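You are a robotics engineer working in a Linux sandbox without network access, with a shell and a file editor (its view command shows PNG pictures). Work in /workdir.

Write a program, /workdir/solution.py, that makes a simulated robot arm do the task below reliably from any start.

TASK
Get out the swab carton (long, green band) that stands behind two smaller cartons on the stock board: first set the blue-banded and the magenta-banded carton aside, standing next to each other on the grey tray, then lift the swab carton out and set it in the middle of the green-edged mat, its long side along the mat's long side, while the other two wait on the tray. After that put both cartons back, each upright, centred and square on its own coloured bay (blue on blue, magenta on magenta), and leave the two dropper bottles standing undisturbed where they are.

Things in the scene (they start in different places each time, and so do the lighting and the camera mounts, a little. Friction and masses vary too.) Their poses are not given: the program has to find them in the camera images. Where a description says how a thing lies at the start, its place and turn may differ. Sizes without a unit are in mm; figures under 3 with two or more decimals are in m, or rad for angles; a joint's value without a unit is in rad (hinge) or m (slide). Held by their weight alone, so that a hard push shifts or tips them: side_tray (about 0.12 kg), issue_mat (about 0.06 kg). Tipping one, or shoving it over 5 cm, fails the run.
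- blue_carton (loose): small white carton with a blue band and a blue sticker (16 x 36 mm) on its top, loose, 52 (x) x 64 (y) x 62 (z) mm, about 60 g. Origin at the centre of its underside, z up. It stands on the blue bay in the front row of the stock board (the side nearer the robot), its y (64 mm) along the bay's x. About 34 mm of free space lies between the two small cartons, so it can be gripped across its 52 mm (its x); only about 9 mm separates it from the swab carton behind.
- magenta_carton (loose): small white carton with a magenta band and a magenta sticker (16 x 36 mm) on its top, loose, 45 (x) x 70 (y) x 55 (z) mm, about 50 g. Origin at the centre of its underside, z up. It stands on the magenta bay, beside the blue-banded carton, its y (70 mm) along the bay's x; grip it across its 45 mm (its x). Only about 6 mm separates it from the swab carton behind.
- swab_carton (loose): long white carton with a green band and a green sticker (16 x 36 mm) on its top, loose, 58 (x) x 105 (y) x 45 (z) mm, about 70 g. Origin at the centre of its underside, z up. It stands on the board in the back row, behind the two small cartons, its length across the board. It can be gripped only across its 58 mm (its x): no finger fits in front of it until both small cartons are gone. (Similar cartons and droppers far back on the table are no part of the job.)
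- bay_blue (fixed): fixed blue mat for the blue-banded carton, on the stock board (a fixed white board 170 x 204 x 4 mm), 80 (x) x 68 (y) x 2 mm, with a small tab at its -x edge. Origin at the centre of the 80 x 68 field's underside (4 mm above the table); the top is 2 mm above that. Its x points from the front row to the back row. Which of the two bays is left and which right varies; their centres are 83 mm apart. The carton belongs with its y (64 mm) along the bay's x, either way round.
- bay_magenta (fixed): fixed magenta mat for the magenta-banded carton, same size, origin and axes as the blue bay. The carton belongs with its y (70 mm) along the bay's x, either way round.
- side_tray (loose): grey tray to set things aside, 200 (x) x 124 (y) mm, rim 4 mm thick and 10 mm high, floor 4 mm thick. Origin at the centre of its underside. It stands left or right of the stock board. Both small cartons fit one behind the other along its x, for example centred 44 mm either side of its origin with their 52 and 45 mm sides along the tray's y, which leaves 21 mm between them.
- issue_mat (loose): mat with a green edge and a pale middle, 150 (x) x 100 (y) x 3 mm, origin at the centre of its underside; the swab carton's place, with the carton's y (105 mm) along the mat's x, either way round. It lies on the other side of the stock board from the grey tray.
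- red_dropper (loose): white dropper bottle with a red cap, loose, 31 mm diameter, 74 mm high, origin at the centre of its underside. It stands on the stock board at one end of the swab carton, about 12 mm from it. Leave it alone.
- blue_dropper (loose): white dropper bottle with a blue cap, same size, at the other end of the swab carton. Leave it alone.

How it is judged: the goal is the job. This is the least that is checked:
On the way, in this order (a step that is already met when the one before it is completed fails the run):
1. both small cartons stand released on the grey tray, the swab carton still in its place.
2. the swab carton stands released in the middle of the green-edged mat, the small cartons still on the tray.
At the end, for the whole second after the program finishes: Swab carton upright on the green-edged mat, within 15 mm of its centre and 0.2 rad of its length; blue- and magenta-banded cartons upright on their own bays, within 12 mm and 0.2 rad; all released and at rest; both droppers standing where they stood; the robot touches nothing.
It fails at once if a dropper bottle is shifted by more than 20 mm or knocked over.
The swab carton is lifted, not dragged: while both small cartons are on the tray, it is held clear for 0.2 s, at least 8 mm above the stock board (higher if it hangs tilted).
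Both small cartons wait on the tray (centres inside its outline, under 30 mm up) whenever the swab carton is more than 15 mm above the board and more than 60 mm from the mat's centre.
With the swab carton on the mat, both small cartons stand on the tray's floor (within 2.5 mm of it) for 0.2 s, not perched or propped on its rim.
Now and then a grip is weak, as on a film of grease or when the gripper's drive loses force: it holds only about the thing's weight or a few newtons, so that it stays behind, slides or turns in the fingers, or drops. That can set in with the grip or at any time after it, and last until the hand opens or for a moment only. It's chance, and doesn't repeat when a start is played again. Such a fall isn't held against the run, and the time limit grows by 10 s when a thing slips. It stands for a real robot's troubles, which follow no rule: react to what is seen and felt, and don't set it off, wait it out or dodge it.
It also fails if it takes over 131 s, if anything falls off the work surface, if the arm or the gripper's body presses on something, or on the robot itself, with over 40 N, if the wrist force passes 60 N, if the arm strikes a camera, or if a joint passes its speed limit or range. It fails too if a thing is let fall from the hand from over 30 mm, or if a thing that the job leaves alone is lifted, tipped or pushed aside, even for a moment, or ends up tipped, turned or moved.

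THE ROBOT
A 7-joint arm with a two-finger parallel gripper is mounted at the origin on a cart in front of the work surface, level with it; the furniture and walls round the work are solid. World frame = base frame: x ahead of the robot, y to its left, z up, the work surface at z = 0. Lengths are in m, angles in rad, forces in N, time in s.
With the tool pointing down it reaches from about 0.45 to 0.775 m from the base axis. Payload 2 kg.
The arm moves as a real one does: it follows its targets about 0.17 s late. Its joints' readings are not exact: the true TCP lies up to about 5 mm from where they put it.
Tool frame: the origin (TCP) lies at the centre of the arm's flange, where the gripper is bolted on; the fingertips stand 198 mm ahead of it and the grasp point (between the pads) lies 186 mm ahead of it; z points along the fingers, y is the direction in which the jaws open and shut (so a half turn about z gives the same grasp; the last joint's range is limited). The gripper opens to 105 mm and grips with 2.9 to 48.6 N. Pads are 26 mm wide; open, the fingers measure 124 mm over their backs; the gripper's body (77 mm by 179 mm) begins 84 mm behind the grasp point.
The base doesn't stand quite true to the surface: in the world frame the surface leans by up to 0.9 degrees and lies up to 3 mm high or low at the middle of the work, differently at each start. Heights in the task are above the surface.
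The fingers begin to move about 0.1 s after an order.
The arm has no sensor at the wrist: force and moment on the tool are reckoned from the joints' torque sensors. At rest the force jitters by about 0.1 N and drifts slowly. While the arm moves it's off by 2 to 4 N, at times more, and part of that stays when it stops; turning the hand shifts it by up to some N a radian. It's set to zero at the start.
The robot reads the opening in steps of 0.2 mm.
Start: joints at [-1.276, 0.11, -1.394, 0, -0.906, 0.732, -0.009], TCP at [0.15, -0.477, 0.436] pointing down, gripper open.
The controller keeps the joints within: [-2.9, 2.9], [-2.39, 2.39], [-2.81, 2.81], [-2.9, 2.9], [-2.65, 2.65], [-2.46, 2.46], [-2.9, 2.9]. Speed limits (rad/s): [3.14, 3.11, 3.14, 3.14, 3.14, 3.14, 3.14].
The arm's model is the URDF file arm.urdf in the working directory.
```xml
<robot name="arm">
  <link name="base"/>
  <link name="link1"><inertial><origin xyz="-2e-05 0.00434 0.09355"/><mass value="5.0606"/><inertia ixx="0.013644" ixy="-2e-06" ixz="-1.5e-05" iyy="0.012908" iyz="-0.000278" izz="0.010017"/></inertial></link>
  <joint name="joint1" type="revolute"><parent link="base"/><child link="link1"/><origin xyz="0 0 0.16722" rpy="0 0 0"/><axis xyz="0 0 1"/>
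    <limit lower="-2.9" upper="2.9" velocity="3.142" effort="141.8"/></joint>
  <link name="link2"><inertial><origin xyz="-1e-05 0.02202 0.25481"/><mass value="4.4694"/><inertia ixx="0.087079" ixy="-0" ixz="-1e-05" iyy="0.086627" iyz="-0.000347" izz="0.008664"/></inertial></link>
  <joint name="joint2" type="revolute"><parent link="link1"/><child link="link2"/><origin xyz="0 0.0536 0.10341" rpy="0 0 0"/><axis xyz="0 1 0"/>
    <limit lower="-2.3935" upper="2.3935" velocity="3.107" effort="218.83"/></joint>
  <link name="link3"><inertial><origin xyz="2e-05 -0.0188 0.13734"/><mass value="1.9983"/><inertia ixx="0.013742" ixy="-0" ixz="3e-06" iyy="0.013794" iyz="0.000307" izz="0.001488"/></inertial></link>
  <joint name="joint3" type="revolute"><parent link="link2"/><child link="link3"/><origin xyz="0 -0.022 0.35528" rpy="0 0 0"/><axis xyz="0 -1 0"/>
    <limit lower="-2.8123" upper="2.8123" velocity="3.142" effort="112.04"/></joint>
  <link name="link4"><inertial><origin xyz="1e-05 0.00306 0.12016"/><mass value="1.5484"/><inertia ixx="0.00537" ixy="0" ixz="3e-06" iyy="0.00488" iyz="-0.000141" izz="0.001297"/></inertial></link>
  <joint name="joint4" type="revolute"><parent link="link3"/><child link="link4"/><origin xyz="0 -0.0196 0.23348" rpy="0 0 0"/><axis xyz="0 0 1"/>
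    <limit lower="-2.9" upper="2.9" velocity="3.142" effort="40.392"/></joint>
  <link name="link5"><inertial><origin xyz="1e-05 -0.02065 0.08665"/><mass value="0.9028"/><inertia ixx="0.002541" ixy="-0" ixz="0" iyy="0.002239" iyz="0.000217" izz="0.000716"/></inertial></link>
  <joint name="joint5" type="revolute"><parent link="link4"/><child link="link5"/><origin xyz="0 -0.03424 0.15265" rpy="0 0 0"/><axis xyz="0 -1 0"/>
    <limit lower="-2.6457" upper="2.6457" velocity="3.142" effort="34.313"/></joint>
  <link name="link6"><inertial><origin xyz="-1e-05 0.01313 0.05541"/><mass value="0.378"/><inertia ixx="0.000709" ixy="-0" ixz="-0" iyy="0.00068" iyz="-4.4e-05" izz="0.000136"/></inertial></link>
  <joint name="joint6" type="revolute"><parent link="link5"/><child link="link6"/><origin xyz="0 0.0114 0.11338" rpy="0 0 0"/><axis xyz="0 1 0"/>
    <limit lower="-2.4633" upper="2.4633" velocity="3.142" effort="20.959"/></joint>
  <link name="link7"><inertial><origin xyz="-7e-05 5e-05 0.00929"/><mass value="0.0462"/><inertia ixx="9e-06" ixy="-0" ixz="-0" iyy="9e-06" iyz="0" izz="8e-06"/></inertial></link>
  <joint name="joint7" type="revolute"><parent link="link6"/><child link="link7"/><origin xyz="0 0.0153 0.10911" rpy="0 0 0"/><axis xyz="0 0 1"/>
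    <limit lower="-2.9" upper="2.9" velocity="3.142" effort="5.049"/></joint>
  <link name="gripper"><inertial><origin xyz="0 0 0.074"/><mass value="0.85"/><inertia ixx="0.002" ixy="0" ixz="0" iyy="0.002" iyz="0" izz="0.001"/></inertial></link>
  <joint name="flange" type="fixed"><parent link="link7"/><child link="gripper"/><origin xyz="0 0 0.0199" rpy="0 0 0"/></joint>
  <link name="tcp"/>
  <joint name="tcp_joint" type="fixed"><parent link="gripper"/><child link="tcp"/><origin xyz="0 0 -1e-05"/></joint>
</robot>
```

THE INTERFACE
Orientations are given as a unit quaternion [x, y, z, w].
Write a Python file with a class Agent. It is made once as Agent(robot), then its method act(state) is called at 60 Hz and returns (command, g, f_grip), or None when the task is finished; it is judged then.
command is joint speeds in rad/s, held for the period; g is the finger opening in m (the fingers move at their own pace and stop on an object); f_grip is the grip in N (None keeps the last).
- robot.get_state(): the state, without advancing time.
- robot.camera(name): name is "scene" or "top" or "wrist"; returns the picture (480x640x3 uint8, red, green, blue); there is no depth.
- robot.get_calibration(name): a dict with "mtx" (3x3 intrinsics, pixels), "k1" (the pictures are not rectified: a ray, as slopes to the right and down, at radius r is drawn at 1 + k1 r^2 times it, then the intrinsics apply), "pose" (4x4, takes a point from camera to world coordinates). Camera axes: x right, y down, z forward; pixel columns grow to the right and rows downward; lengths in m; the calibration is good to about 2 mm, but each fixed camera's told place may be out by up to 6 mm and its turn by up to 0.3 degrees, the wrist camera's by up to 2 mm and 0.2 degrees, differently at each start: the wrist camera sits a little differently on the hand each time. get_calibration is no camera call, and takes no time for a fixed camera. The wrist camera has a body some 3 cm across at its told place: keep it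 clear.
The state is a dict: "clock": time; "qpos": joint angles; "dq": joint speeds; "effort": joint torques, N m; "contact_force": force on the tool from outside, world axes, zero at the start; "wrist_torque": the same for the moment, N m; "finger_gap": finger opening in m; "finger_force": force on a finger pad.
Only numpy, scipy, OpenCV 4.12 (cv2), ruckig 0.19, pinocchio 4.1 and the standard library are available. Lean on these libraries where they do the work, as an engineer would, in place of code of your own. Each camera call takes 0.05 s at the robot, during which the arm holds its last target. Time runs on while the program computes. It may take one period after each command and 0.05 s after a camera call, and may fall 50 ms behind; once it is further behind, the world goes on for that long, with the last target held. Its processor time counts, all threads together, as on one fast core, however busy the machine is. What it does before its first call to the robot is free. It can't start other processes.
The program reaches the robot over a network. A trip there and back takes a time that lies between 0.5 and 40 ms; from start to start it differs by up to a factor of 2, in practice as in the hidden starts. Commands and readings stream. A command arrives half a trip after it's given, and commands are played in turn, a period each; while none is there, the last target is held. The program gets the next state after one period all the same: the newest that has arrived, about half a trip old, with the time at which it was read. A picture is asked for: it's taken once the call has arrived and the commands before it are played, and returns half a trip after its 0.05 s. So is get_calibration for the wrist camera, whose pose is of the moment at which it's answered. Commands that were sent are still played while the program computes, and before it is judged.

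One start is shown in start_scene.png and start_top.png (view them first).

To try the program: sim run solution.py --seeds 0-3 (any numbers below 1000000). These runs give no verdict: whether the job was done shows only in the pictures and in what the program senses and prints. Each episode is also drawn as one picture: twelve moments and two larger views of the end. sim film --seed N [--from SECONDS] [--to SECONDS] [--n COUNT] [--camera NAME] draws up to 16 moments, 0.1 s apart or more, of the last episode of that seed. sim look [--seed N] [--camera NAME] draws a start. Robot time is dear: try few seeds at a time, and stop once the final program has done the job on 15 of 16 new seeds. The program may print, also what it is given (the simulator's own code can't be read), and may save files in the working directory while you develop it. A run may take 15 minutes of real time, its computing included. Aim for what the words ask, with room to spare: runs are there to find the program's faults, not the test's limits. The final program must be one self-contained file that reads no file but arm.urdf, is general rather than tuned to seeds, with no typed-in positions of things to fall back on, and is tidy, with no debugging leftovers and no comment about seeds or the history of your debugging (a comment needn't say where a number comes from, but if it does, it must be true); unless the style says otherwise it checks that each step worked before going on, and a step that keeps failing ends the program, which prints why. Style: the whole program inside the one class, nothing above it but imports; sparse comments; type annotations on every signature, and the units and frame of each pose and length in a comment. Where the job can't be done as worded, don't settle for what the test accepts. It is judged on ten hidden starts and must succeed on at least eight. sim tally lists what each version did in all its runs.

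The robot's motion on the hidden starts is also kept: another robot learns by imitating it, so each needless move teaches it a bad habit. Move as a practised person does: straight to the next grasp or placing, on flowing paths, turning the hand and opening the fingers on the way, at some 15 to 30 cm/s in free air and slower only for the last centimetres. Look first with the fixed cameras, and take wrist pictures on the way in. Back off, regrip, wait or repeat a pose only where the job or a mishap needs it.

View /workdir/start_scene.png

View /workdir/start_top.png

```bash
cd /workdir; ls -la; sim --help; sim run --help; sim look --help; sim film --help; cat arm.urdf | head -20; nproc; python3 -V
```

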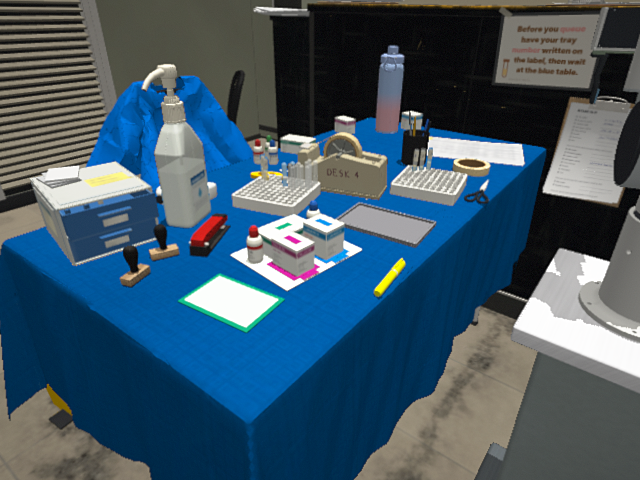

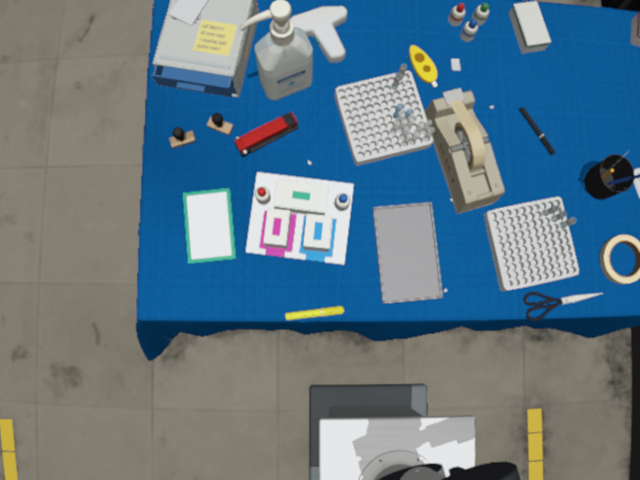

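```text
total 796
drwxr-xr-x  3 agent agent   4096 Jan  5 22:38 .
drwxr-xr-x 23 root  root    4096 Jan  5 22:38 ..
-rw-r--r--  1 agent agent   3461 Jan  1  1970 arm.urdf
drwxr-xr-x  2 agent agent   4096 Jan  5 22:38 pics
-rw-r--r--  1 agent agent 442156 Jan  1  1970 start_scene.png
-rw-r--r--  1 agent agent 354019 Jan  1  1970 start_top.png
usage: sim [-h] {run,look,film,tally} ...

positional arguments:
  {run,look,film,tally}

options:
  -h, --help            show this help message and exit
usage: sim run [-h] [--seeds SEEDS] [--film] program

positional arguments:
  program

options:
  -h, --help     show this help message and exit
  --seeds SEEDS
  --film
usage: sim look [-h] [--seed SEED] [--camera CAMERA]

options:
  -h, --help       show this help message and exit
  --seed SEED
  --camera CAMERA
usage: sim film [-h] [--seed SEED] [--from START] [--to STOP] [--n N]
                [--camera CAMERA]

options:
  -h, --help       show this help message and exit
  --seed SEED
  --from START
  --to STOP
  --n N
  --camera CAMERA
<robot name="arm">
  <link name="base"/>
  <link name="link1"><inertial><origin xyz="-2e-05 0.00434 0.09355"/><mass value="5.0606"/><inertia ixx="0.013644" ixy="-2e-06" ixz="-1.5e-05" iyy="0.012908" iyz="-0.000278" izz="0.010017"/></inertial></link>
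  <joint name="joint1" type="revolute"><parent link="base"/><child link="link1"/><origin xyz="0 0 0.16722" rpy="0 0 0"/><axis xyz="0 0 1"/>
    <limit lower="-2.9" upper="2.9" velocity="3.142" effort="141.8"/></joint>
  <link name="link2"><inertial><origin xyz="-1e-05 0.02202 0.25481"/><mass value="4.4694"/><inertia ixx="0.087079" ixy="-0" ixz="-1e-05" iyy="0.086627" iyz="-0.000347" izz="0.008664"/></inertial></link>
  <joint name="joint2" type="revolute"><parent link="link1"/><child link="link2"/><origin xyz="0 0.0536 0.10341" rpy="0 0 0"/><axis xyz="0 1 0"/>
    <limit lower="-2.3935" upper="2.3935" velocity="3.107" effort="218.83"/></joint>
  <link name="link3"><inertial><origin xyz="2e-05 -0.0188 0.13734"/><mass value="1.9983"/><inertia ixx="0.013742" ixy="-0" ixz="3e-06" iyy="0.013794" iyz="0.000307" izz="0.001488"/></inertial></link>
  <joint name="joint3" type="revolute"><parent link="link2"/><child link="link3"/><origin xyz="0 -0.022 0.35528" rpy="0 0 0"/><axis xyz="0 -1 0"/>
    <limit lower="-2.8123" upper="2.8123" velocity="3.142" effort="112.04"/></joint>
  <link name="link4"><inertial><origin xyz="1e-05 0.00306 0.12016"/><mass value="1.5484"/><inertia ixx="0.00537" ixy="0" ixz="3e-06" iyy="0.00488" iyz="-0.000141" izz="0.001297"/></inertial></link>
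  <joint name="joint4" type="revolute"><parent link="link3"/><child link="link4"/><origin xyz="0 -0.0196 0.23348" rpy="0 0 0"/><axis xyz="0 0 1"/>
    <limit lower="-2.9" upper="2.9" velocity="3.142" effort="40.392"/></joint>
  <link name="link5"><inertial><origin xyz="1e-05 -0.02065 0.08665"/><mass value="0.9028"/><inertia ixx="0.002541" ixy="-0" ixz="0" iyy="0.002239" iyz="0.000217" izz="0.000716"/></inertial></link>
  <joint name="joint5" type="revolute"><parent link="link4"/><child link="link5"/><origin xyz="0 -0.03424 0.15265" rpy="0 0 0"/><axis xyz="0 -1 0"/>
    <limit lower="-2.6457" upper="2.6457" velocity="3.142" effort="34.313"/></joint>
  <link name="link6"><inertial><origin xyz="-1e-05 0.01313 0.05541"/><mass value="0.378"/><inertia ixx="0.000709" ixy="-0" ixz="-0" iyy="0.00068" iyz="-4.4e-05" izz="0.000136"/></inertial></link>
  <joint name="joint6" type="revolute"><parent link="link5"/><child link="link6"/><origin xyz="0 0.0114 0.11338" rpy="0 0 0"/><axis xyz="0 1 0"/>
    <limit lower="-2.4633" upper="2.4633" velocity="3.142" effort="20.959"/></joint>
4
Python 3.13.15
```

```bash
cd /workdir; for s in 0 1 2 3 4 5 6 7; do sim look --seed $s --camera top; done; sim look --seed 0 --camera wrist; sim look --seed 1; ls pics; sim tally
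```

```text
picture: /workdir/pics/look_1.png
picture: /workdir/pics/look_2.png
picture: /workdir/pics/look_3.png
picture: /workdir/pics/look_4.png
picture: /workdir/pics/look_5.png
picture: /workdir/pics/look_6.png
picture: /workdir/pics/look_7.png
picture: /workdir/pics/look_8.png
picture: /workdir/pics/look_9.png
picture: /workdir/pics/look_10.png
look_1.png
look_10.png
look_2.png
look_3.png
look_4.png
look_5.png
look_6.png
look_7.png
look_8.png
look_9.png
no runs yet
```

```bash
cd /workdir; python3 -c "
import cv2,numpy as np
I=[cv2.imread(f'pics/look_{i}.png') for i in range(1,11)]
print([i.shape for i in I])
cv2.imwrite('m.png',np.vstack([np.hstack(I[0:3]),np.hstack(I[3:6]),np.hstack(I[6:9])]))"
```

View /workdir/m.png

```text
[(480, 640, 3), (480, 640, 3), (480, 640, 3), (480, 640, 3), (480, 640, 3), (480, 640, 3), (480, 640, 3), (480, 640, 3), (480, 640, 3), (480, 640, 3)]
```

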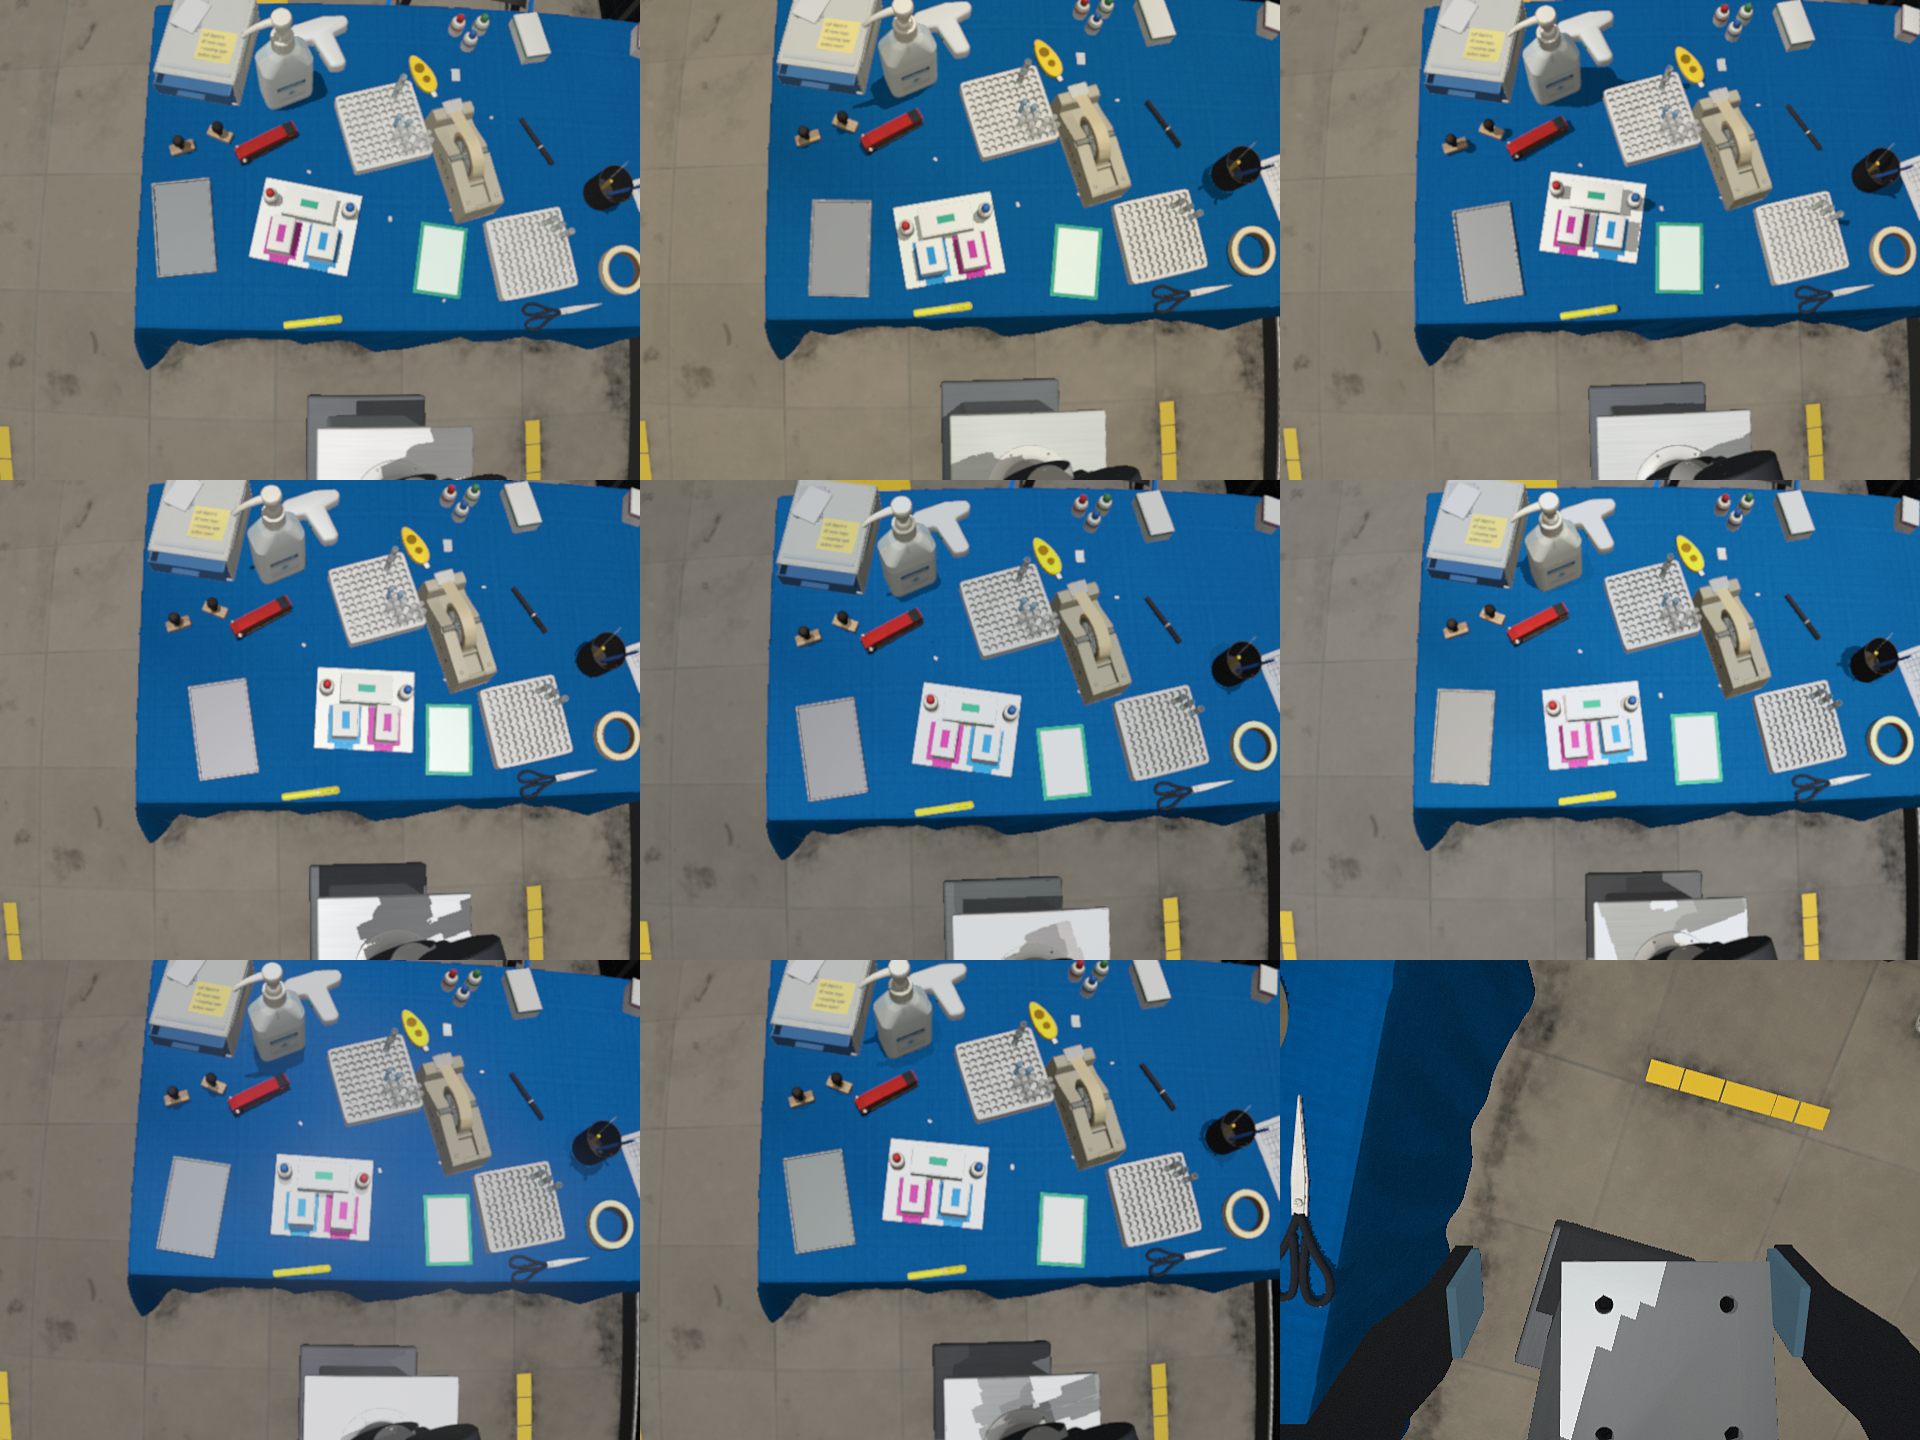

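```bash
cd /workdir; mkdir -p data; cat > probe.py <<'E'
import numpy as np, pickle, time, os
class Agent:
    def __init__(s, robot):
        s.r=robot
    def act(s, st):
        d={'st':st}
        for n in ('top','scene','wrist'):
            d[n]=(s.r.camera(n), s.r.get_calibration(n))
        np.set_printoptions(precision=4,suppress=True)
        k=int(d['top'][0].sum())
        print(k,st)
        for n in ('top','scene','wrist'): print(n,d[n][1])
        pickle.dump(d,open(f'data/p_{k}.pkl','wb'))
        return None
E
sim run probe.py --seeds 0-1; ls data
```

```text
seed 0: ran (1.47 s)
  peaks (forces smoothed over 0.04 s; joint_speed as a share of its limit): {'wrist_N': 0.02, 'joint_speed': 0.0}
  printed:
    106301635 {'clock': 0.0, 'qpos': array([-1.2759,  0.1106, -1.3945,  0.0001, -0.9061,  0.7317, -0.0089]), 'dq': array([-0.0006, -0.0003,  0.0003, -0.0001, -0.0003,  0.0009,  0.0003]), 'effort': array([ -0.0751, -30.0779,  20.5609,  -0.5399,   1.515 ,  -0.0293,
             0.0035]), 'contact_force': array([0., 0., 0.]), 'wrist_torque': array([-0.0016, -0.001 , -0.0024]), 'finger_force': 0.0, 'finger_gap': 0.105168}
    top {'mtx': array([[653.7037,   0.    , 306.5175],
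           [  0.    , 653.7037, 234.9142],
           [  0.    ,   0.    ,   1.    ]]), 'k1': -0.2318889298111201, 'pose': array([[ 0.0026, -0.9855,  0.1697,  0.3182],
           [-1.    , -0.0015,  0.0064,  0.1745],
           [-0.0061, -0.1697, -0.9855,  1.3379],
           [ 0.    ,  0.    ,  0.    ,  1.    ]])}
    scene {'mtx': array([[432.7348,   0.    , 324.3018],
           [  0.    , 432.7348, 239.0982],
           [  0.    ,   0.    ,   1.    ]]), 'k1': 0.020036343290946338, 'pose': array([[-0.8136, -0.2517,  0.5241,  0.0713],
           [-0.5808,  0.3949, -0.7119,  0.7458],
           [-0.0278, -0.8836, -0.4674,  0.4288],
           [ 0.    ,  0.    ,  0.    ,  1.    ]])}
    wrist {'mtx': array([[515.7569,   0.    , 321.4821],
           [  0.    , 515.7569, 234.9067],
           [  0.    ,   0.    ,   1.    ]]), 'k1': -0.0036931313511543804, 'pose': array([[-0.9545, -0.2872, -0.0808,  0.1807],
           [-0.2983,  0.918 ,  0.2612, -0.5512],
           [-0.0009,  0.2734, -0.9619,  0.4147],
           [ 0.    ,  0.    ,  0.    ,  1.    ]])}
seed 1: ran (1.47 s)
  peaks (forces smoothed over 0.04 s; joint_speed as a share of its limit): {'wrist_N': 0.02, 'joint_speed': 0.0}
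  printed:
    106666213 {'clock': 0.0, 'qpos': array([-1.2759,  0.1107, -1.3946,  0.0001, -0.9061,  0.7317, -0.0089]), 'dq': array([-0.0007, -0.0001,  0.0011,  0.0003,  0.0002,  0.0008, -0.    ]), 'effort': array([  0.2502, -20.9358,  17.6341,  -0.4839,   1.4996,  -0.0177,
             0.0033]), 'contact_force': array([0., 0., 0.]), 'wrist_torque': array([ 0.0024, -0.0055,  0.0016]), 'finger_force': 0.0, 'finger_gap': 0.105168}
    top {'mtx': array([[653.7037,   0.    , 306.5175],
           [  0.    , 653.7037, 234.9142],
           [  0.    ,   0.    ,   1.    ]]), 'k1': -0.2318889298111201, 'pose': array([[-0.0191, -0.9909,  0.1334,  0.3342],
           [-0.9998,  0.0182, -0.0075,  0.1761],
           [ 0.005 , -0.1335, -0.991 ,  1.3329],
           [ 0.    ,  0.    ,  0.    ,  1.    ]])}
    scene {'mtx': array([[432.7348,   0.    , 324.3018],
           [  0.    , 432.7348, 239.0982],
           [  0.    ,   0.    ,   1.    ]]), 'k1': 0.020036343290946338, 'pose': array([[-0.7844, -0.2972,  0.5444,  0.0926],
           [-0.6202,  0.3678, -0.6929,  0.7681],
           [ 0.0057, -0.8811, -0.4729,  0.4287],
           [ 0.    ,  0.    ,  0.    ,  1.    ]])}
    wrist {'mtx': array([[515.7569,   0.    , 321.4821],
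           [  0.    , 515.7569, 234.9067],
           [  0.    ,   0.    ,   1.    ]]), 'k1': -0.0036931313511543804, 'pose': array([[-0.9545, -0.2872, -0.0808,  0.1807],
           [-0.2983,  0.918 ,  0.2612, -0.5512],
           [-0.0009,  0.2734, -0.9619,  0.4147],
           [ 0.    ,  0.    ,  0.    ,  1.    ]])}
2 run
p_106301635.pkl
p_106666213.pkl
```

```bash
cd /workdir; cat > k.py <<'E'
import pinocchio as pin, numpy as np, pickle, cv2
np.set_printoptions(precision=4,suppress=True)
m=pin.buildModelFromUrdf('arm.urdf');d=m.createData();f=m.getFrameId('tcp')
D=pickle.load(open('data/p_106301635.pkl','rb'))
pin.framesForwardKinematics(m,d,D['st']['qpos']);T=d.oMf[f].homogeneous;print(T)
print(np.linalg.inv(T)@D['wrist'][1]['pose'])
c=D['top'][1]
def bp(u,v,z):
    p=cv2.undistortPoints(np.array([[[u,v]]],float),c['mtx'],np.array([c['k1'],0,0,0]))[0,0]
    r=c['pose'][:3,:3]@[*p,1];o=c['pose'][:3,3];return o+r*(z-o[2])/r[2]
for n,u,v,z in [('tray',184,227,0),('mat',440,260,0),('swab',309,204,.05),('mag',280,233,.06),('tape',480,205,.06),('rack',495,250,.03),('pump',280,20,.3),('pen',610,185,.1),('stapler',265,145,.03),('rack2',380,160,.03)]: print(n,bp(u,v,z))
cv2.imwrite('m.png',np.hstack([cv2.resize(D['top'][0][150:320,130:490,::-1],None,fx=3,fy=3,interpolation=cv2.INTER_CUBIC),cv2.resize(D['scene'][0][170:340,170:450,::-1],None,fx=3,fy=3,interpolation=cv2.INTER_CUBIC)]))
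E
python3 k.py
```

View /workdir/m.png

```text
[[-0.2991  0.9542 -0.0003  0.1496]
 [ 0.9542  0.2991  0.0014 -0.4771]
 [ 0.0014  0.0001 -1.      0.4356]
 [ 0.      0.      0.      1.    ]]
[[ 0.0008  0.9623  0.2721 -0.08  ]
 [-1.      0.0006  0.001   0.0076]
 [ 0.0008 -0.2721  0.9623  0.0208]
 [ 0.      0.      0.      1.    ]]
tray [0.5651 0.4406 0.    ]
mat [ 0.4961 -0.0948  0.    ]
swab [0.6033 0.178  0.05  ]
mag [0.5421 0.2355 0.06  ]
tape [ 0.6005 -0.1695  0.06  ]
rack [ 0.5126 -0.2054  0.03  ]
pump [0.8804 0.2289 0.3   ]
pen [ 0.6368 -0.443   0.1   ]
stapler [0.7342 0.2703 0.03  ]
rack2 [0.702  0.0304 0.03  ]
```

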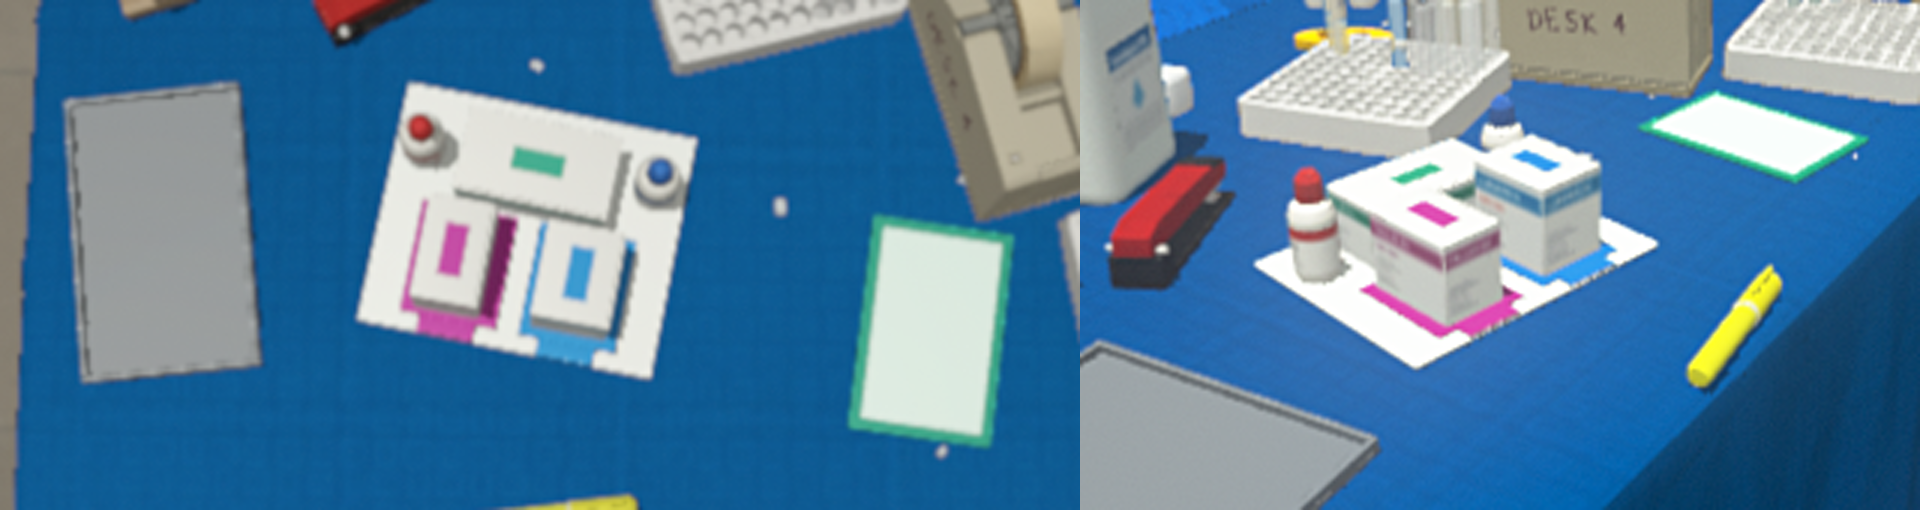

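```bash
cd /workdir; python3 -c "
import cv2,numpy as np
P={1:dict(g=(309,204),m=(281,233),b=(323,241),tray=(184,227),mat=(418,258),cloth=(235,230),red=(270,192),bcap=(350,207),white=(295,200),bayb=(321,266)),
7:dict(g=(324,215),m=(343,250),b=(302,247),tray=(194,247),mat=(425,270),cloth=(390,240),red=(364,218),bcap=(284,207),white=(305,213)),
4:dict(g=(367,208),m=(387,242),b=(346,240),tray=(224,247),mat=(427,260),cloth=(290,240),red=(327,204),bcap=(408,210),white=(350,203))}
for k,v in P.items():
  I=cv2.imread(f'pics/look_{k}.png');H=cv2.cvtColor(I,cv2.COLOR_BGR2HSV)
  for n,(x,y) in v.items(): print(k,n,I[y,x,::-1],H[y,x])
import ruckig;print(dir(ruckig))
"
```

```text
1 g [ 69 173 144] [ 82 153 173]
1 m [197  79 166] [158 153 197]
1 b [ 58 155 208] [101 184 208]
1 tray [151 155 156] [ 96   8 156]
1 mat [ 64 170 140] [ 81 159 170]
1 cloth [ 12  88 144] [103 234 144]
1 red [196  63  61] [  0 176 196]
1 bcap [ 63 117 186] [107 169 186]
1 white [227 227 221] [ 30   7 227]
1 bayb [ 60 155 209] [101 182 209]
7 g [107 196 175] [ 83 116 196]
7 m [211 110 190] [156 122 211]
7 b [ 96 178 214] [ 99 141 214]
7 tray [166 171 177] [106  16 177]
7 mat [ 95 186 166] [ 83 125 186]
7 cloth [ 52 102 159] [106 172 159]
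7 red [198  82  90] [178 149 198]
7 bcap [ 77 130 202] [107 158 202]
7 white [212 212 215] [120   4 215]
4 g [ 91 188 164] [ 83 132 188]
4 m [210  98 183] [157 136 210]
4 b [ 87 176 226] [101 157 226]
4 tray [185 184 189] [126   7 189]
4 mat [ 94 191 166] [ 82 129 191]
4 cloth [ 17  93 152] [103 226 152]
4 red [206  66  66] [  0 173 206]
4 bcap [ 61 113 184] [107 170 184]
4 white [228 228 223] [ 30   6 228]
['Bound', 'BrakeProfile', 'Continuous', 'ControlInterface', 'Discrete', 'DurationDiscretization', 'Error', 'ErrorExecutionTimeCalculation', 'ErrorInvalidInput', 'ErrorPositionalLimits', 'ErrorSynchronizationCalculation', 'Finished', 'InputParameter', 'No', 'OutputParameter', 'Phase', 'Position', 'Profile', 'Result', 'Ruckig', 'RuckigError', 'Synchronization', 'Time', 'TimeIfNecessary', 'Trajectory', 'Velocity', 'Working', '__doc__', '__file__', '__loader__', '__name__', '__package__', '__spec__', '__version__']
```

```bash
cd /workdir; cat > solution.py <<'E'
from collections import deque
from collections.abc import Callable, Generator
from itertools import product
from typing import Any

import cv2
import numpy as np
import pinocchio as pin
from ruckig import InputParameter, Ruckig, Trajectory
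from scipy.interpolate import BPoly, CubicHermiteSpline
from scipy.optimize import least_squares


class Agent:
    """Sets two cartons aside, issues the swab carton behind them and puts the two back."""

    # Lengths are in m, angles in rad, forces in N, times in s.
    # A pose is [x, y, z, yaw, pitch] in the world frame; a frame is its 4x4 matrix.
    # A thing's pose is the centre of its top face, x along its long side, z up.
    # The hand's pose is the grasp point, y along the jaws, z up, the camera on the +x side.
    Steps = Generator[None, None, Any]

    class Failure(Exception):
        pass

    PERIOD = 1 / 60
    # Length, width, height [m] in each thing's own frame.
    CARTONS = {"blue": (0.064, 0.052, 0.062), "magenta": (0.070, 0.045, 0.055), "green": (0.105, 0.058, 0.045)}
    STICKER = (0.036, 0.016)
    BAY = (0.080, 0.068, 0.002)
    TRAY = (0.200, 0.124, 0.010)
    MAT = (0.150, 0.100, 0.003)
    DROPPER = (0.031, 0.031, 0.074)
    BOARD_TOP = 0.004  # m above the table
    TRAY_FLOOR = 0.004  # m above the table
    TRAY_SLOT = 0.044  # m from the tray's centre along its x

    # OpenCV hue ranges, and RGB weights whose sum falls on leaving a shape.
    HUES = {"blue": (94, 106), "magenta": (145, 170), "green": (68, 92)}
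    CONTRAST = {"blue": (-1, 0, 1), "magenta": (1, -1, 0), "green": (-1, 1, 0), "mat": (0, 1, -1), "tray": (1, 0, -1)}

    GRASP_POINT = 0.186  # m ahead of the flange, tool frame
    FINGERTIP = 0.012  # m below the grasp point
    GRASP_DEPTH = 0.016  # m from a carton's top down to the grasp point
    JAW_ROOM = 0.022  # m of opening beyond a carton's width
    CARRY_LIFT = 0.042  # m between a carried carton and its support
    HEADROOM = 0.022  # m kept above the tallest thing on the board
    SPEED = 0.28  # m/s
    GRIP = 20.0  # N
    TRIES = 4
    UP = np.array([0.0, 0.0, 1.0, 0.0, 0.0])

    def __init__(self, robot: Any) -> None:
        cv2.setNumThreads(1)
        self.robot = robot
        self.model = pin.buildModelFromUrdf("arm.urdf")
        self.data = self.model.createData()
        self.tcp = self.model.getFrameId("tcp")
        self.tool = np.diag([-1.0, 1.0, -1.0, 1.0])  # hand frame <-> tool frame, m
        self.tool[2, 3] = self.GRASP_POINT
        self.state = robot.get_state()
        self.history = deque([self.state], maxlen=60)
        self.posture = np.array(self.state["qpos"])
        self.joints = self.posture.copy()
        self.calibration = {name: robot.get_calibration(name) for name in ("top", "wrist")}
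        hand = self.hand_frame(self.joints)
        self.mount = np.linalg.inv(hand) @ self.calibration["wrist"]["pose"]  # camera in the hand frame, m
        self.origin = self.pose_of(hand)  # hand pose to which the running strokes are added
        self.strokes: list[tuple[float, float, Callable[[float], np.ndarray]]] = []
        self.time = 0.0
        self.opening = float(self.state["finger_gap"])  # m
        self.cartons: dict[str, np.ndarray] = {}  # world poses
        self.droppers: list[np.ndarray] = []  # world poses
        self.steps = self.job()

    def act(self, state: dict) -> tuple[np.ndarray, float, float] | None:
        self.observe(state)
        try:
            next(self.steps)
        except StopIteration:
            return None
        except self.Failure as failure:
            print(f"Stopped: {failure}")
            return None
        self.time += self.PERIOD
        speeds = (self.solve_joints(self.target(self.time)) - self.joints) / self.PERIOD
        speeds /= max(1.0, np.max(np.abs(speeds) / (0.75 * self.model.velocityLimit)))
        self.joints = self.joints + speeds * self.PERIOD
        return speeds, self.opening, self.GRIP

    def observe(self, state: dict) -> None:
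        if state["clock"] > self.state["clock"]:
            self.state = state
            self.history.append(state)

    #JOB

    # ---- Geometry and kinematics ----

    @staticmethod
    def frame_of(pose: np.ndarray) -> np.ndarray:
        return pin.SE3(pin.rpy.rpyToMatrix(0.0, pose[4], pose[3]), pose[:3]).homogeneous

    @staticmethod
    def pose_of(frame: np.ndarray) -> np.ndarray:
        _, pitch, yaw = pin.rpy.matrixToRpy(frame[:3, :3])
        return np.array([*frame[:3, 3], yaw, pitch])

    @staticmethod
    def facing(pose: np.ndarray, yaw: float) -> np.ndarray:
        """The pose or its half turn, whichever is nearer to the yaw."""
        turns = round((yaw - pose[3]) / np.pi)
        return np.array([*pose[:3], pose[3] + turns * np.pi, pose[4] * (-1) ** turns])

    def shifted(self, pose: np.ndarray, offset: tuple[float, float, float]) -> np.ndarray:
        """The pose moved by an offset [m] in its own frame."""
        return pose + [*self.frame_of(pose)[:3, :3] @ offset, 0.0, 0.0]

    @staticmethod
    def outline(size: tuple, count: int, span: float) -> tuple[np.ndarray, np.ndarray]:
        """Points [m] on a share of each side of a rectangle and their normals, in its own frame."""
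        normals = np.repeat([[1.0, 0, 0], [0, 1, 0], [-1, 0, 0], [0, -1, 0]], count, axis=0)
        along = np.tile(np.linspace(-span, span, count), 4)[:, None] * normals[:, [1, 0, 2]]
        return (normals + along) * [size[0] / 2, size[1] / 2, 0.0], normals

    def hand_frame(self, joints: np.ndarray) -> np.ndarray:
        pin.framesForwardKinematics(self.model, self.data, joints)
        return self.data.oMf[self.tcp].homogeneous @ self.tool

    def hand_position(self) -> np.ndarray:
        """The measured grasp point [m], world frame."""
        return self.hand_frame(self.state["qpos"])[:3, 3]

    def solve_joints(self, pose: np.ndarray) -> np.ndarray:
        goal = pin.SE3(self.frame_of(pose) @ self.tool)
        joints = self.joints.copy()
        # The redundant wrist joint stays at its starting angle.
        free = [0, 1, 2, 3, 4, 6]
        for _ in range(3):
            pin.framesForwardKinematics(self.model, self.data, joints)
            error = pin.log(self.data.oMf[self.tcp].actInv(goal)).vector
            jacobian = pin.computeFrameJacobian(self.model, self.data, joints, self.tcp)[:, free]
            joints[free] += np.linalg.solve(jacobian.T @ jacobian + 1e-5 * np.eye(6), jacobian.T @ error)
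        return np.clip(joints, self.model.lowerPositionLimit + 0.05, self.model.upperPositionLimit - 0.05)

    # ---- Motion: the hand's target is a sum of overlapping jerk-limited strokes ----

    def target(self, time: float = np.inf) -> np.ndarray:
        """The hand's commanded world pose at a time, by default once all strokes are over."""
        return self.origin + sum(offset(min(max(time, start), end) - start) for start, end, offset in self.strokes)

    def time_left(self) -> float:
        return max([end - self.time for _, end, _ in self.strokes] + [0.0])

    @staticmethod
    def bezier(controls: np.ndarray, count: int) -> np.ndarray:
        return BPoly(controls[:, None], [0.0, 1.0])(np.linspace(0.0, 1.0, count))

    def move(self, poses: list[np.ndarray], speed: float = SPEED, overlap: float = 0.0) -> None:
        """Queues a Bezier stroke over world poses, starting `overlap` before the earlier ones end."""
        while self.strokes and self.strokes[0][1] <= self.time:
            start, end, offset = self.strokes.pop(0)
            self.origin = self.origin + offset(end - start)
        path = self.bezier(np.array([self.target(), *poses]) - self.target(), 400)
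        metric = [1.0, 1.0, 1.0, 0.16, 0.25]  # m of path per m or rad
        arc = np.r_[0.0, np.cumsum(np.linalg.norm(np.diff(path, axis=0) * metric, axis=1) + 1e-9)]
        limits, profile = InputParameter(1), Trajectory(1)
        limits.target_position = [arc[-1]]
        limits.max_velocity, limits.max_acceleration, limits.max_jerk = [speed], [0.8], [6.0]
        Ruckig(1).calculate(limits, profile)

        def offset_at(time: float) -> np.ndarray:
            done = profile.at_time(time)[0][0]
            return np.array([np.interp(done, arc, column) for column in path.T])

        start = self.time + max(self.time_left() - overlap, 0.0)
        self.strokes.append((start, start + profile.duration, offset_at))

    def follow(self, early: float = 0.0) -> Steps:
        while self.time_left() > early:
            yield

    def wait(self, condition: Callable[[], bool], timeout: float) -> Steps:
        deadline = self.time + timeout
        while not condition():
            if self.time > deadline:
                return False
            yield
        return True

    # ---- Vision ----

    def look(self, camera: str) -> dict:
        """A picture with its calibration; "pose" is the camera's world frame [m] at the exposure."""
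        view = dict(self.calibration[camera], image=self.robot.camera(camera))
        self.observe(self.robot.get_state())
        if camera == "wrist":
            track = CubicHermiteSpline(*([state[key] for state in self.history] for key in ("clock", "qpos", "dq")))
            view["pose"] = self.hand_frame(track(self.state["clock"] - 0.05)) @ self.mount
        return view

    @staticmethod
    def project(view: dict, points: np.ndarray) -> np.ndarray:
        """Pixels of world points [m]."""
        local = (points.reshape(-1, 3) - view["pose"][:3, 3]) @ view["pose"][:3, :3]
        pixels, _ = cv2.projectPoints(local, np.zeros(3), np.zeros(3), view["mtx"], np.array([view["k1"], 0, 0, 0]))
        return pixels.reshape(*points.shape[:-1], 2)

    @staticmethod
    def back_project(view: dict, pixels: np.ndarray, height: float) -> np.ndarray:
        """World points [m] of pixels on the level plane at a world height [m]."""
        slopes = cv2.undistortPoints(pixels.astype(float), view["mtx"], np.array([view["k1"], 0, 0, 0]))[:, 0]
        rays = np.c_[slopes, np.ones(len(slopes))] @ view["pose"][:3, :3].T
        return view["pose"][:3, 3] + rays * (height - view["pose"][2, 3]) / rays[:, 2:]

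    def colours(self, view: dict, points: np.ndarray) -> np.ndarray:
        """RGB seen at a grid of world points [m]; NaN outside the picture."""
        pixels = self.project(view, points).astype(np.float32)
        rgb = cv2.remap(view["image"], pixels, None, cv2.INTER_LINEAR).astype(float)
        rgb[np.any((pixels < 0) | (pixels > np.array(view["image"].shape[1::-1]) - 1), axis=-1)] = np.nan
        return rgb

    def hue_mask(self, view: dict, colour: str) -> np.ndarray:
        low, high = self.HUES[colour]
        return cv2.inRange(cv2.cvtColor(view["image"], cv2.COLOR_RGB2HSV), (low, 60, 60), (high, 255, 255))

    @staticmethod
    def plain_grey_mask(view: dict) -> np.ndarray:
        smooth = cv2.GaussianBlur(view["image"], (3, 3), 0)
        grey = cv2.inRange(cv2.cvtColor(smooth, cv2.COLOR_RGB2HSV), (0, 0, 60), (180, 70, 255))
        texture = cv2.morphologyEx(smooth, cv2.MORPH_GRADIENT, np.ones((3, 3)))
        return cv2.morphologyEx(grey & cv2.inRange(texture, (0, 0, 0), (30, 30, 30)), cv2.MORPH_OPEN, np.ones((7, 7)))

    def rectangles(self, view: dict, mask: np.ndarray, size: tuple, height: float, slack: float) -> list[np.ndarray]:
        """Rough world poses of the blobs within reach that have a size [m] at a world height [m], best first."""
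        found = []
        contours, tree = cv2.findContours(mask, cv2.RETR_CCOMP, cv2.CHAIN_APPROX_SIMPLE)
        for index, contour in enumerate(contours):
            if tree[0, index, 3] >= 0 or cv2.contourArea(contour) < 40:
                continue
            points = self.back_project(view, contour, height)[:, :2].astype(np.float32)
            centre, sides, degrees = cv2.minAreaRect(points)
            misfit = np.abs(np.sort(sides)[::-1] / size[:2] - 1).max()
            if misfit < slack and cv2.contourArea(points) > 0.7 * np.prod(sides) and 0.35 < np.hypot(*centre) < 0.82:
                yaw = np.radians(degrees + 90 * (sides[1] > sides[0]))
                found.append((misfit, self.facing(np.array([*centre, height, yaw, 0.0]), 0.0)))
        return [pose for _, pose in sorted(found, key=lambda entry: entry[0])]

    def fit(self, view: dict, pose: np.ndarray, size: tuple, kind: str, search: float,
            free: tuple = (0, 1, 3)) -> np.ndarray | None:
        """Fits the free entries of a rectangle's world pose to colour edges within `search` [m] of its outline."""
        points, normals = self.outline(size, 14, 0.8)
        frame, eye = self.frame_of(pose), view["pose"][:3, 3]
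        offsets = np.linspace(-search, search, 41)
        scans = (points[:, None] + normals[:, None] * offsets[:, None]) @ frame[:3, :3].T + frame[:3, 3]
        drops = np.nan_to_num(-np.diff(self.colours(view, scans) @ self.CONTRAST[kind])).clip(0)
        peaks = cv2.GaussianBlur(drops, (7, 1), 0).argmax(axis=1)
        drops *= np.abs(np.arange(drops.shape[1]) - peaks[:, None]) <= 5
        strength = drops.sum(axis=1)
        seen = strength > 20
        if seen.mean() < 0.5:
            return None
        middles = (scans[:, 1:] + scans[:, :-1]) / 2
        rays = np.einsum("ij,ijk->ik", drops, middles)[seen] / strength[seen, None] - eye
        fitted = pose.copy()

        def misses(values: np.ndarray) -> np.ndarray:
            """Distances of the edges from the outline, in pixels."""
            fitted[list(free)] = values
            turn = self.frame_of(fitted)[:3, :3]
            source, directions = (eye - fitted[:3]) @ turn, rays @ turn
            hits = source - directions * source[2] / directions[:, 2:]
            return np.sum((hits - points[seen]) * normals[seen], axis=1) * view["mtx"][0, 0] / np.linalg.norm(source)

        rough = least_squares(misses, pose[list(free)], loss="soft_l1", x_scale="jac", max_nfev=12)
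        result = least_squares(misses, rough.x, loss="cauchy", x_scale="jac", max_nfev=8)
        good = seen.copy()
        good[seen] = np.abs(misses(result.x)) < 1.5
        sides = np.sum(good.reshape(4, -1).sum(axis=1) >= 3)
        return fitted if good.mean() >= 0.5 and sides >= 3 else None

    def find_carton(self, view: dict, name: str, height: float, free: tuple = (0, 1, 2, 3)) -> np.ndarray | None:
        """World pose of a carton from its sticker, expected near a world height [m]."""
        surround, _ = self.outline(tuple(np.add(self.STICKER, 0.014)), 6, 0.8)
        for rough in self.rectangles(view, self.hue_mask(view, name), self.STICKER, height, 0.4):
            pose = self.fit(view, rough, self.STICKER, name, 0.007, free)
            if pose is None:
                continue
            rgb = self.colours(view, surround[None] @ self.frame_of(pose)[:3, :3].T + pose[:3])[0]
            if np.mean(rgb.min(axis=1) > 0.75 * rgb.max(axis=1)) > 0.85:
                return pose
        return None

    def find_flat(self, view: dict, mask: np.ndarray, size: tuple, kind: str) -> np.ndarray | None:
        for rough in self.rectangles(view, mask, size, size[2], 0.2):
            pose = self.fit(view, rough, size, kind, 0.012)
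            if pose is not None:
                return pose
        return None

    def find_dropper(self, view: dict, end: int) -> np.ndarray:
        """World pose of the coloured cap on a pale shoulder that stands beyond one end of the swab carton."""
        length, _, height = self.CARTONS["green"]
        beyond = length / 2 + 0.012 + self.DROPPER[0] / 2  # m along the swab carton
        expected = self.shifted(self.cartons["green"], (end * beyond, 0.0, self.DROPPER[2] - height))
        grid = np.mgrid[-35:36, -35:36, -5:-4].reshape(3, 71, 71).T * 0.001 + expected[:3]
        chroma = np.ptp(np.nan_to_num(self.colours(view, grid)), axis=2)
        spot = (cv2.GaussianBlur(chroma, None, 4) - cv2.GaussianBlur(chroma, None, 7))[20:-20, 25:-25]
        centre = grid[20:-20, 25:-25][np.unravel_index(spot.argmax(), spot.shape)]
        return np.array([*centre[:2], *expected[2:]])
E
cat > t1.py <<'E'
import pickle,cv2,numpy as np,time
from solution import Agent
np.set_printoptions(precision=4,suppress=True)
D=pickle.load(open('data/p_106301635.pkl','rb'))
a=Agent.__new__(Agent);out=[]
for f in [f'pics/look_{i}.png' for i in range(1,9)]+['start_top.png']:
    v=dict(D['top'][1],image=cv2.imread(f)[...,::-1].copy());t=time.time()
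    a.cartons={n:a.find_carton(v,n,s[2]+.005,(0,1,3)) for n,s in a.CARTONS.items()}
    L=[(p,a.CARTONS[n]) for n,p in a.cartons.items()]+[(a.find_flat(v,a.plain_grey_mask(v),a.TRAY,'tray'),a.TRAY),(a.find_flat(v,a.hue_mask(v,'green'),a.MAT,'mat'),a.MAT)]+[(a.find_dropper(v,e),a.DROPPER) for e in(-1,1)]
    print(f,time.time()-t,[p is not None for p,_ in L],[(np.linalg.inv(a.frame_of(L[2][0]))@a.frame_of(L[k][0]))[:2,3] for k in (0,1,5,6)])
    I=cv2.resize(v['image'][...,::-1],None,fx=2,fy=2)
    for p,s in L:
        if p is None: continue
        F=a.frame_of(p)
        for u in a.project(v,a.outline(s,8,1)[0]@F[:3,:3].T+F[:3,3]): cv2.circle(I,tuple(np.round(u*2+.5).astype(int)),1,(0,0,255),-1)
    out.append(I[300:660,280:980])
cv2.imwrite('m.png',np.vstack([np.hstack(out[i:i+3]) for i in (0,3,6)]))
E
python3 t1.py
```

View /workdir/m.png

```text
pics/look_1.png 0.03771567344665527 [True, True, True, True, True, True, True] [array([-0.043,  0.071]), array([0.0417, 0.0719]), array([-0.0807, -0.0063]), array([ 0.0804, -0.002 ])]
pics/look_2.png 0.03306126594543457 [True, True, True, True, True, True, True] [array([-0.0423, -0.0706]), array([ 0.0392, -0.0723]), array([-0.0806, -0.0029]), array([0.0814, 0.0018])]
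pics/look_3.png 0.03440546989440918 [True, True, True, True, True, True, True] [array([-0.038 ,  0.0695]), array([0.0422, 0.0681]), array([-0.0779, -0.0007]), array([ 0.0817, -0.0058])]
pics/look_4.png 0.03398847579956055 [True, True, True, True, True, True, True] [array([0.0396, 0.07  ]), array([-0.044 ,  0.0689]), array([-0.0801,  0.002 ]), array([0.0809, 0.0011])]
pics/look_5.png 0.030866146087646484 [True, True, True, True, True, True, True] [array([-0.0392,  0.0704]), array([0.0435, 0.0691]), array([-0.0819, -0.0012]), array([ 0.0804, -0.004 ])]
pics/look_6.png 0.034410953521728516 [True, True, True, True, True, True, True] [array([ 0.041 , -0.0672]), array([-0.0401, -0.0692]), array([-0.0779,  0.0008]), array([ 0.0795, -0.005 ])]
pics/look_7.png 0.029531002044677734 [True, True, True, True, True, True, True] [array([0.0394, 0.0705]), array([-0.043 ,  0.0695]), array([-0.0792,  0.0031]), array([ 0.0794, -0.0061])]
pics/look_8.png 0.029843568801879883 [True, True, True, True, True, True, True] [array([-0.0449,  0.0715]), array([0.0388, 0.0733]), array([-0.0827,  0.0057]), array([0.0821, 0.0073])]
start_top.png 0.0331270694732666 [True, True, True, True, True, True, True] [array([-0.0433,  0.0711]), array([0.0392, 0.0714]), array([-0.0851,  0.0004]), array([0.0781, 0.0068])]
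```

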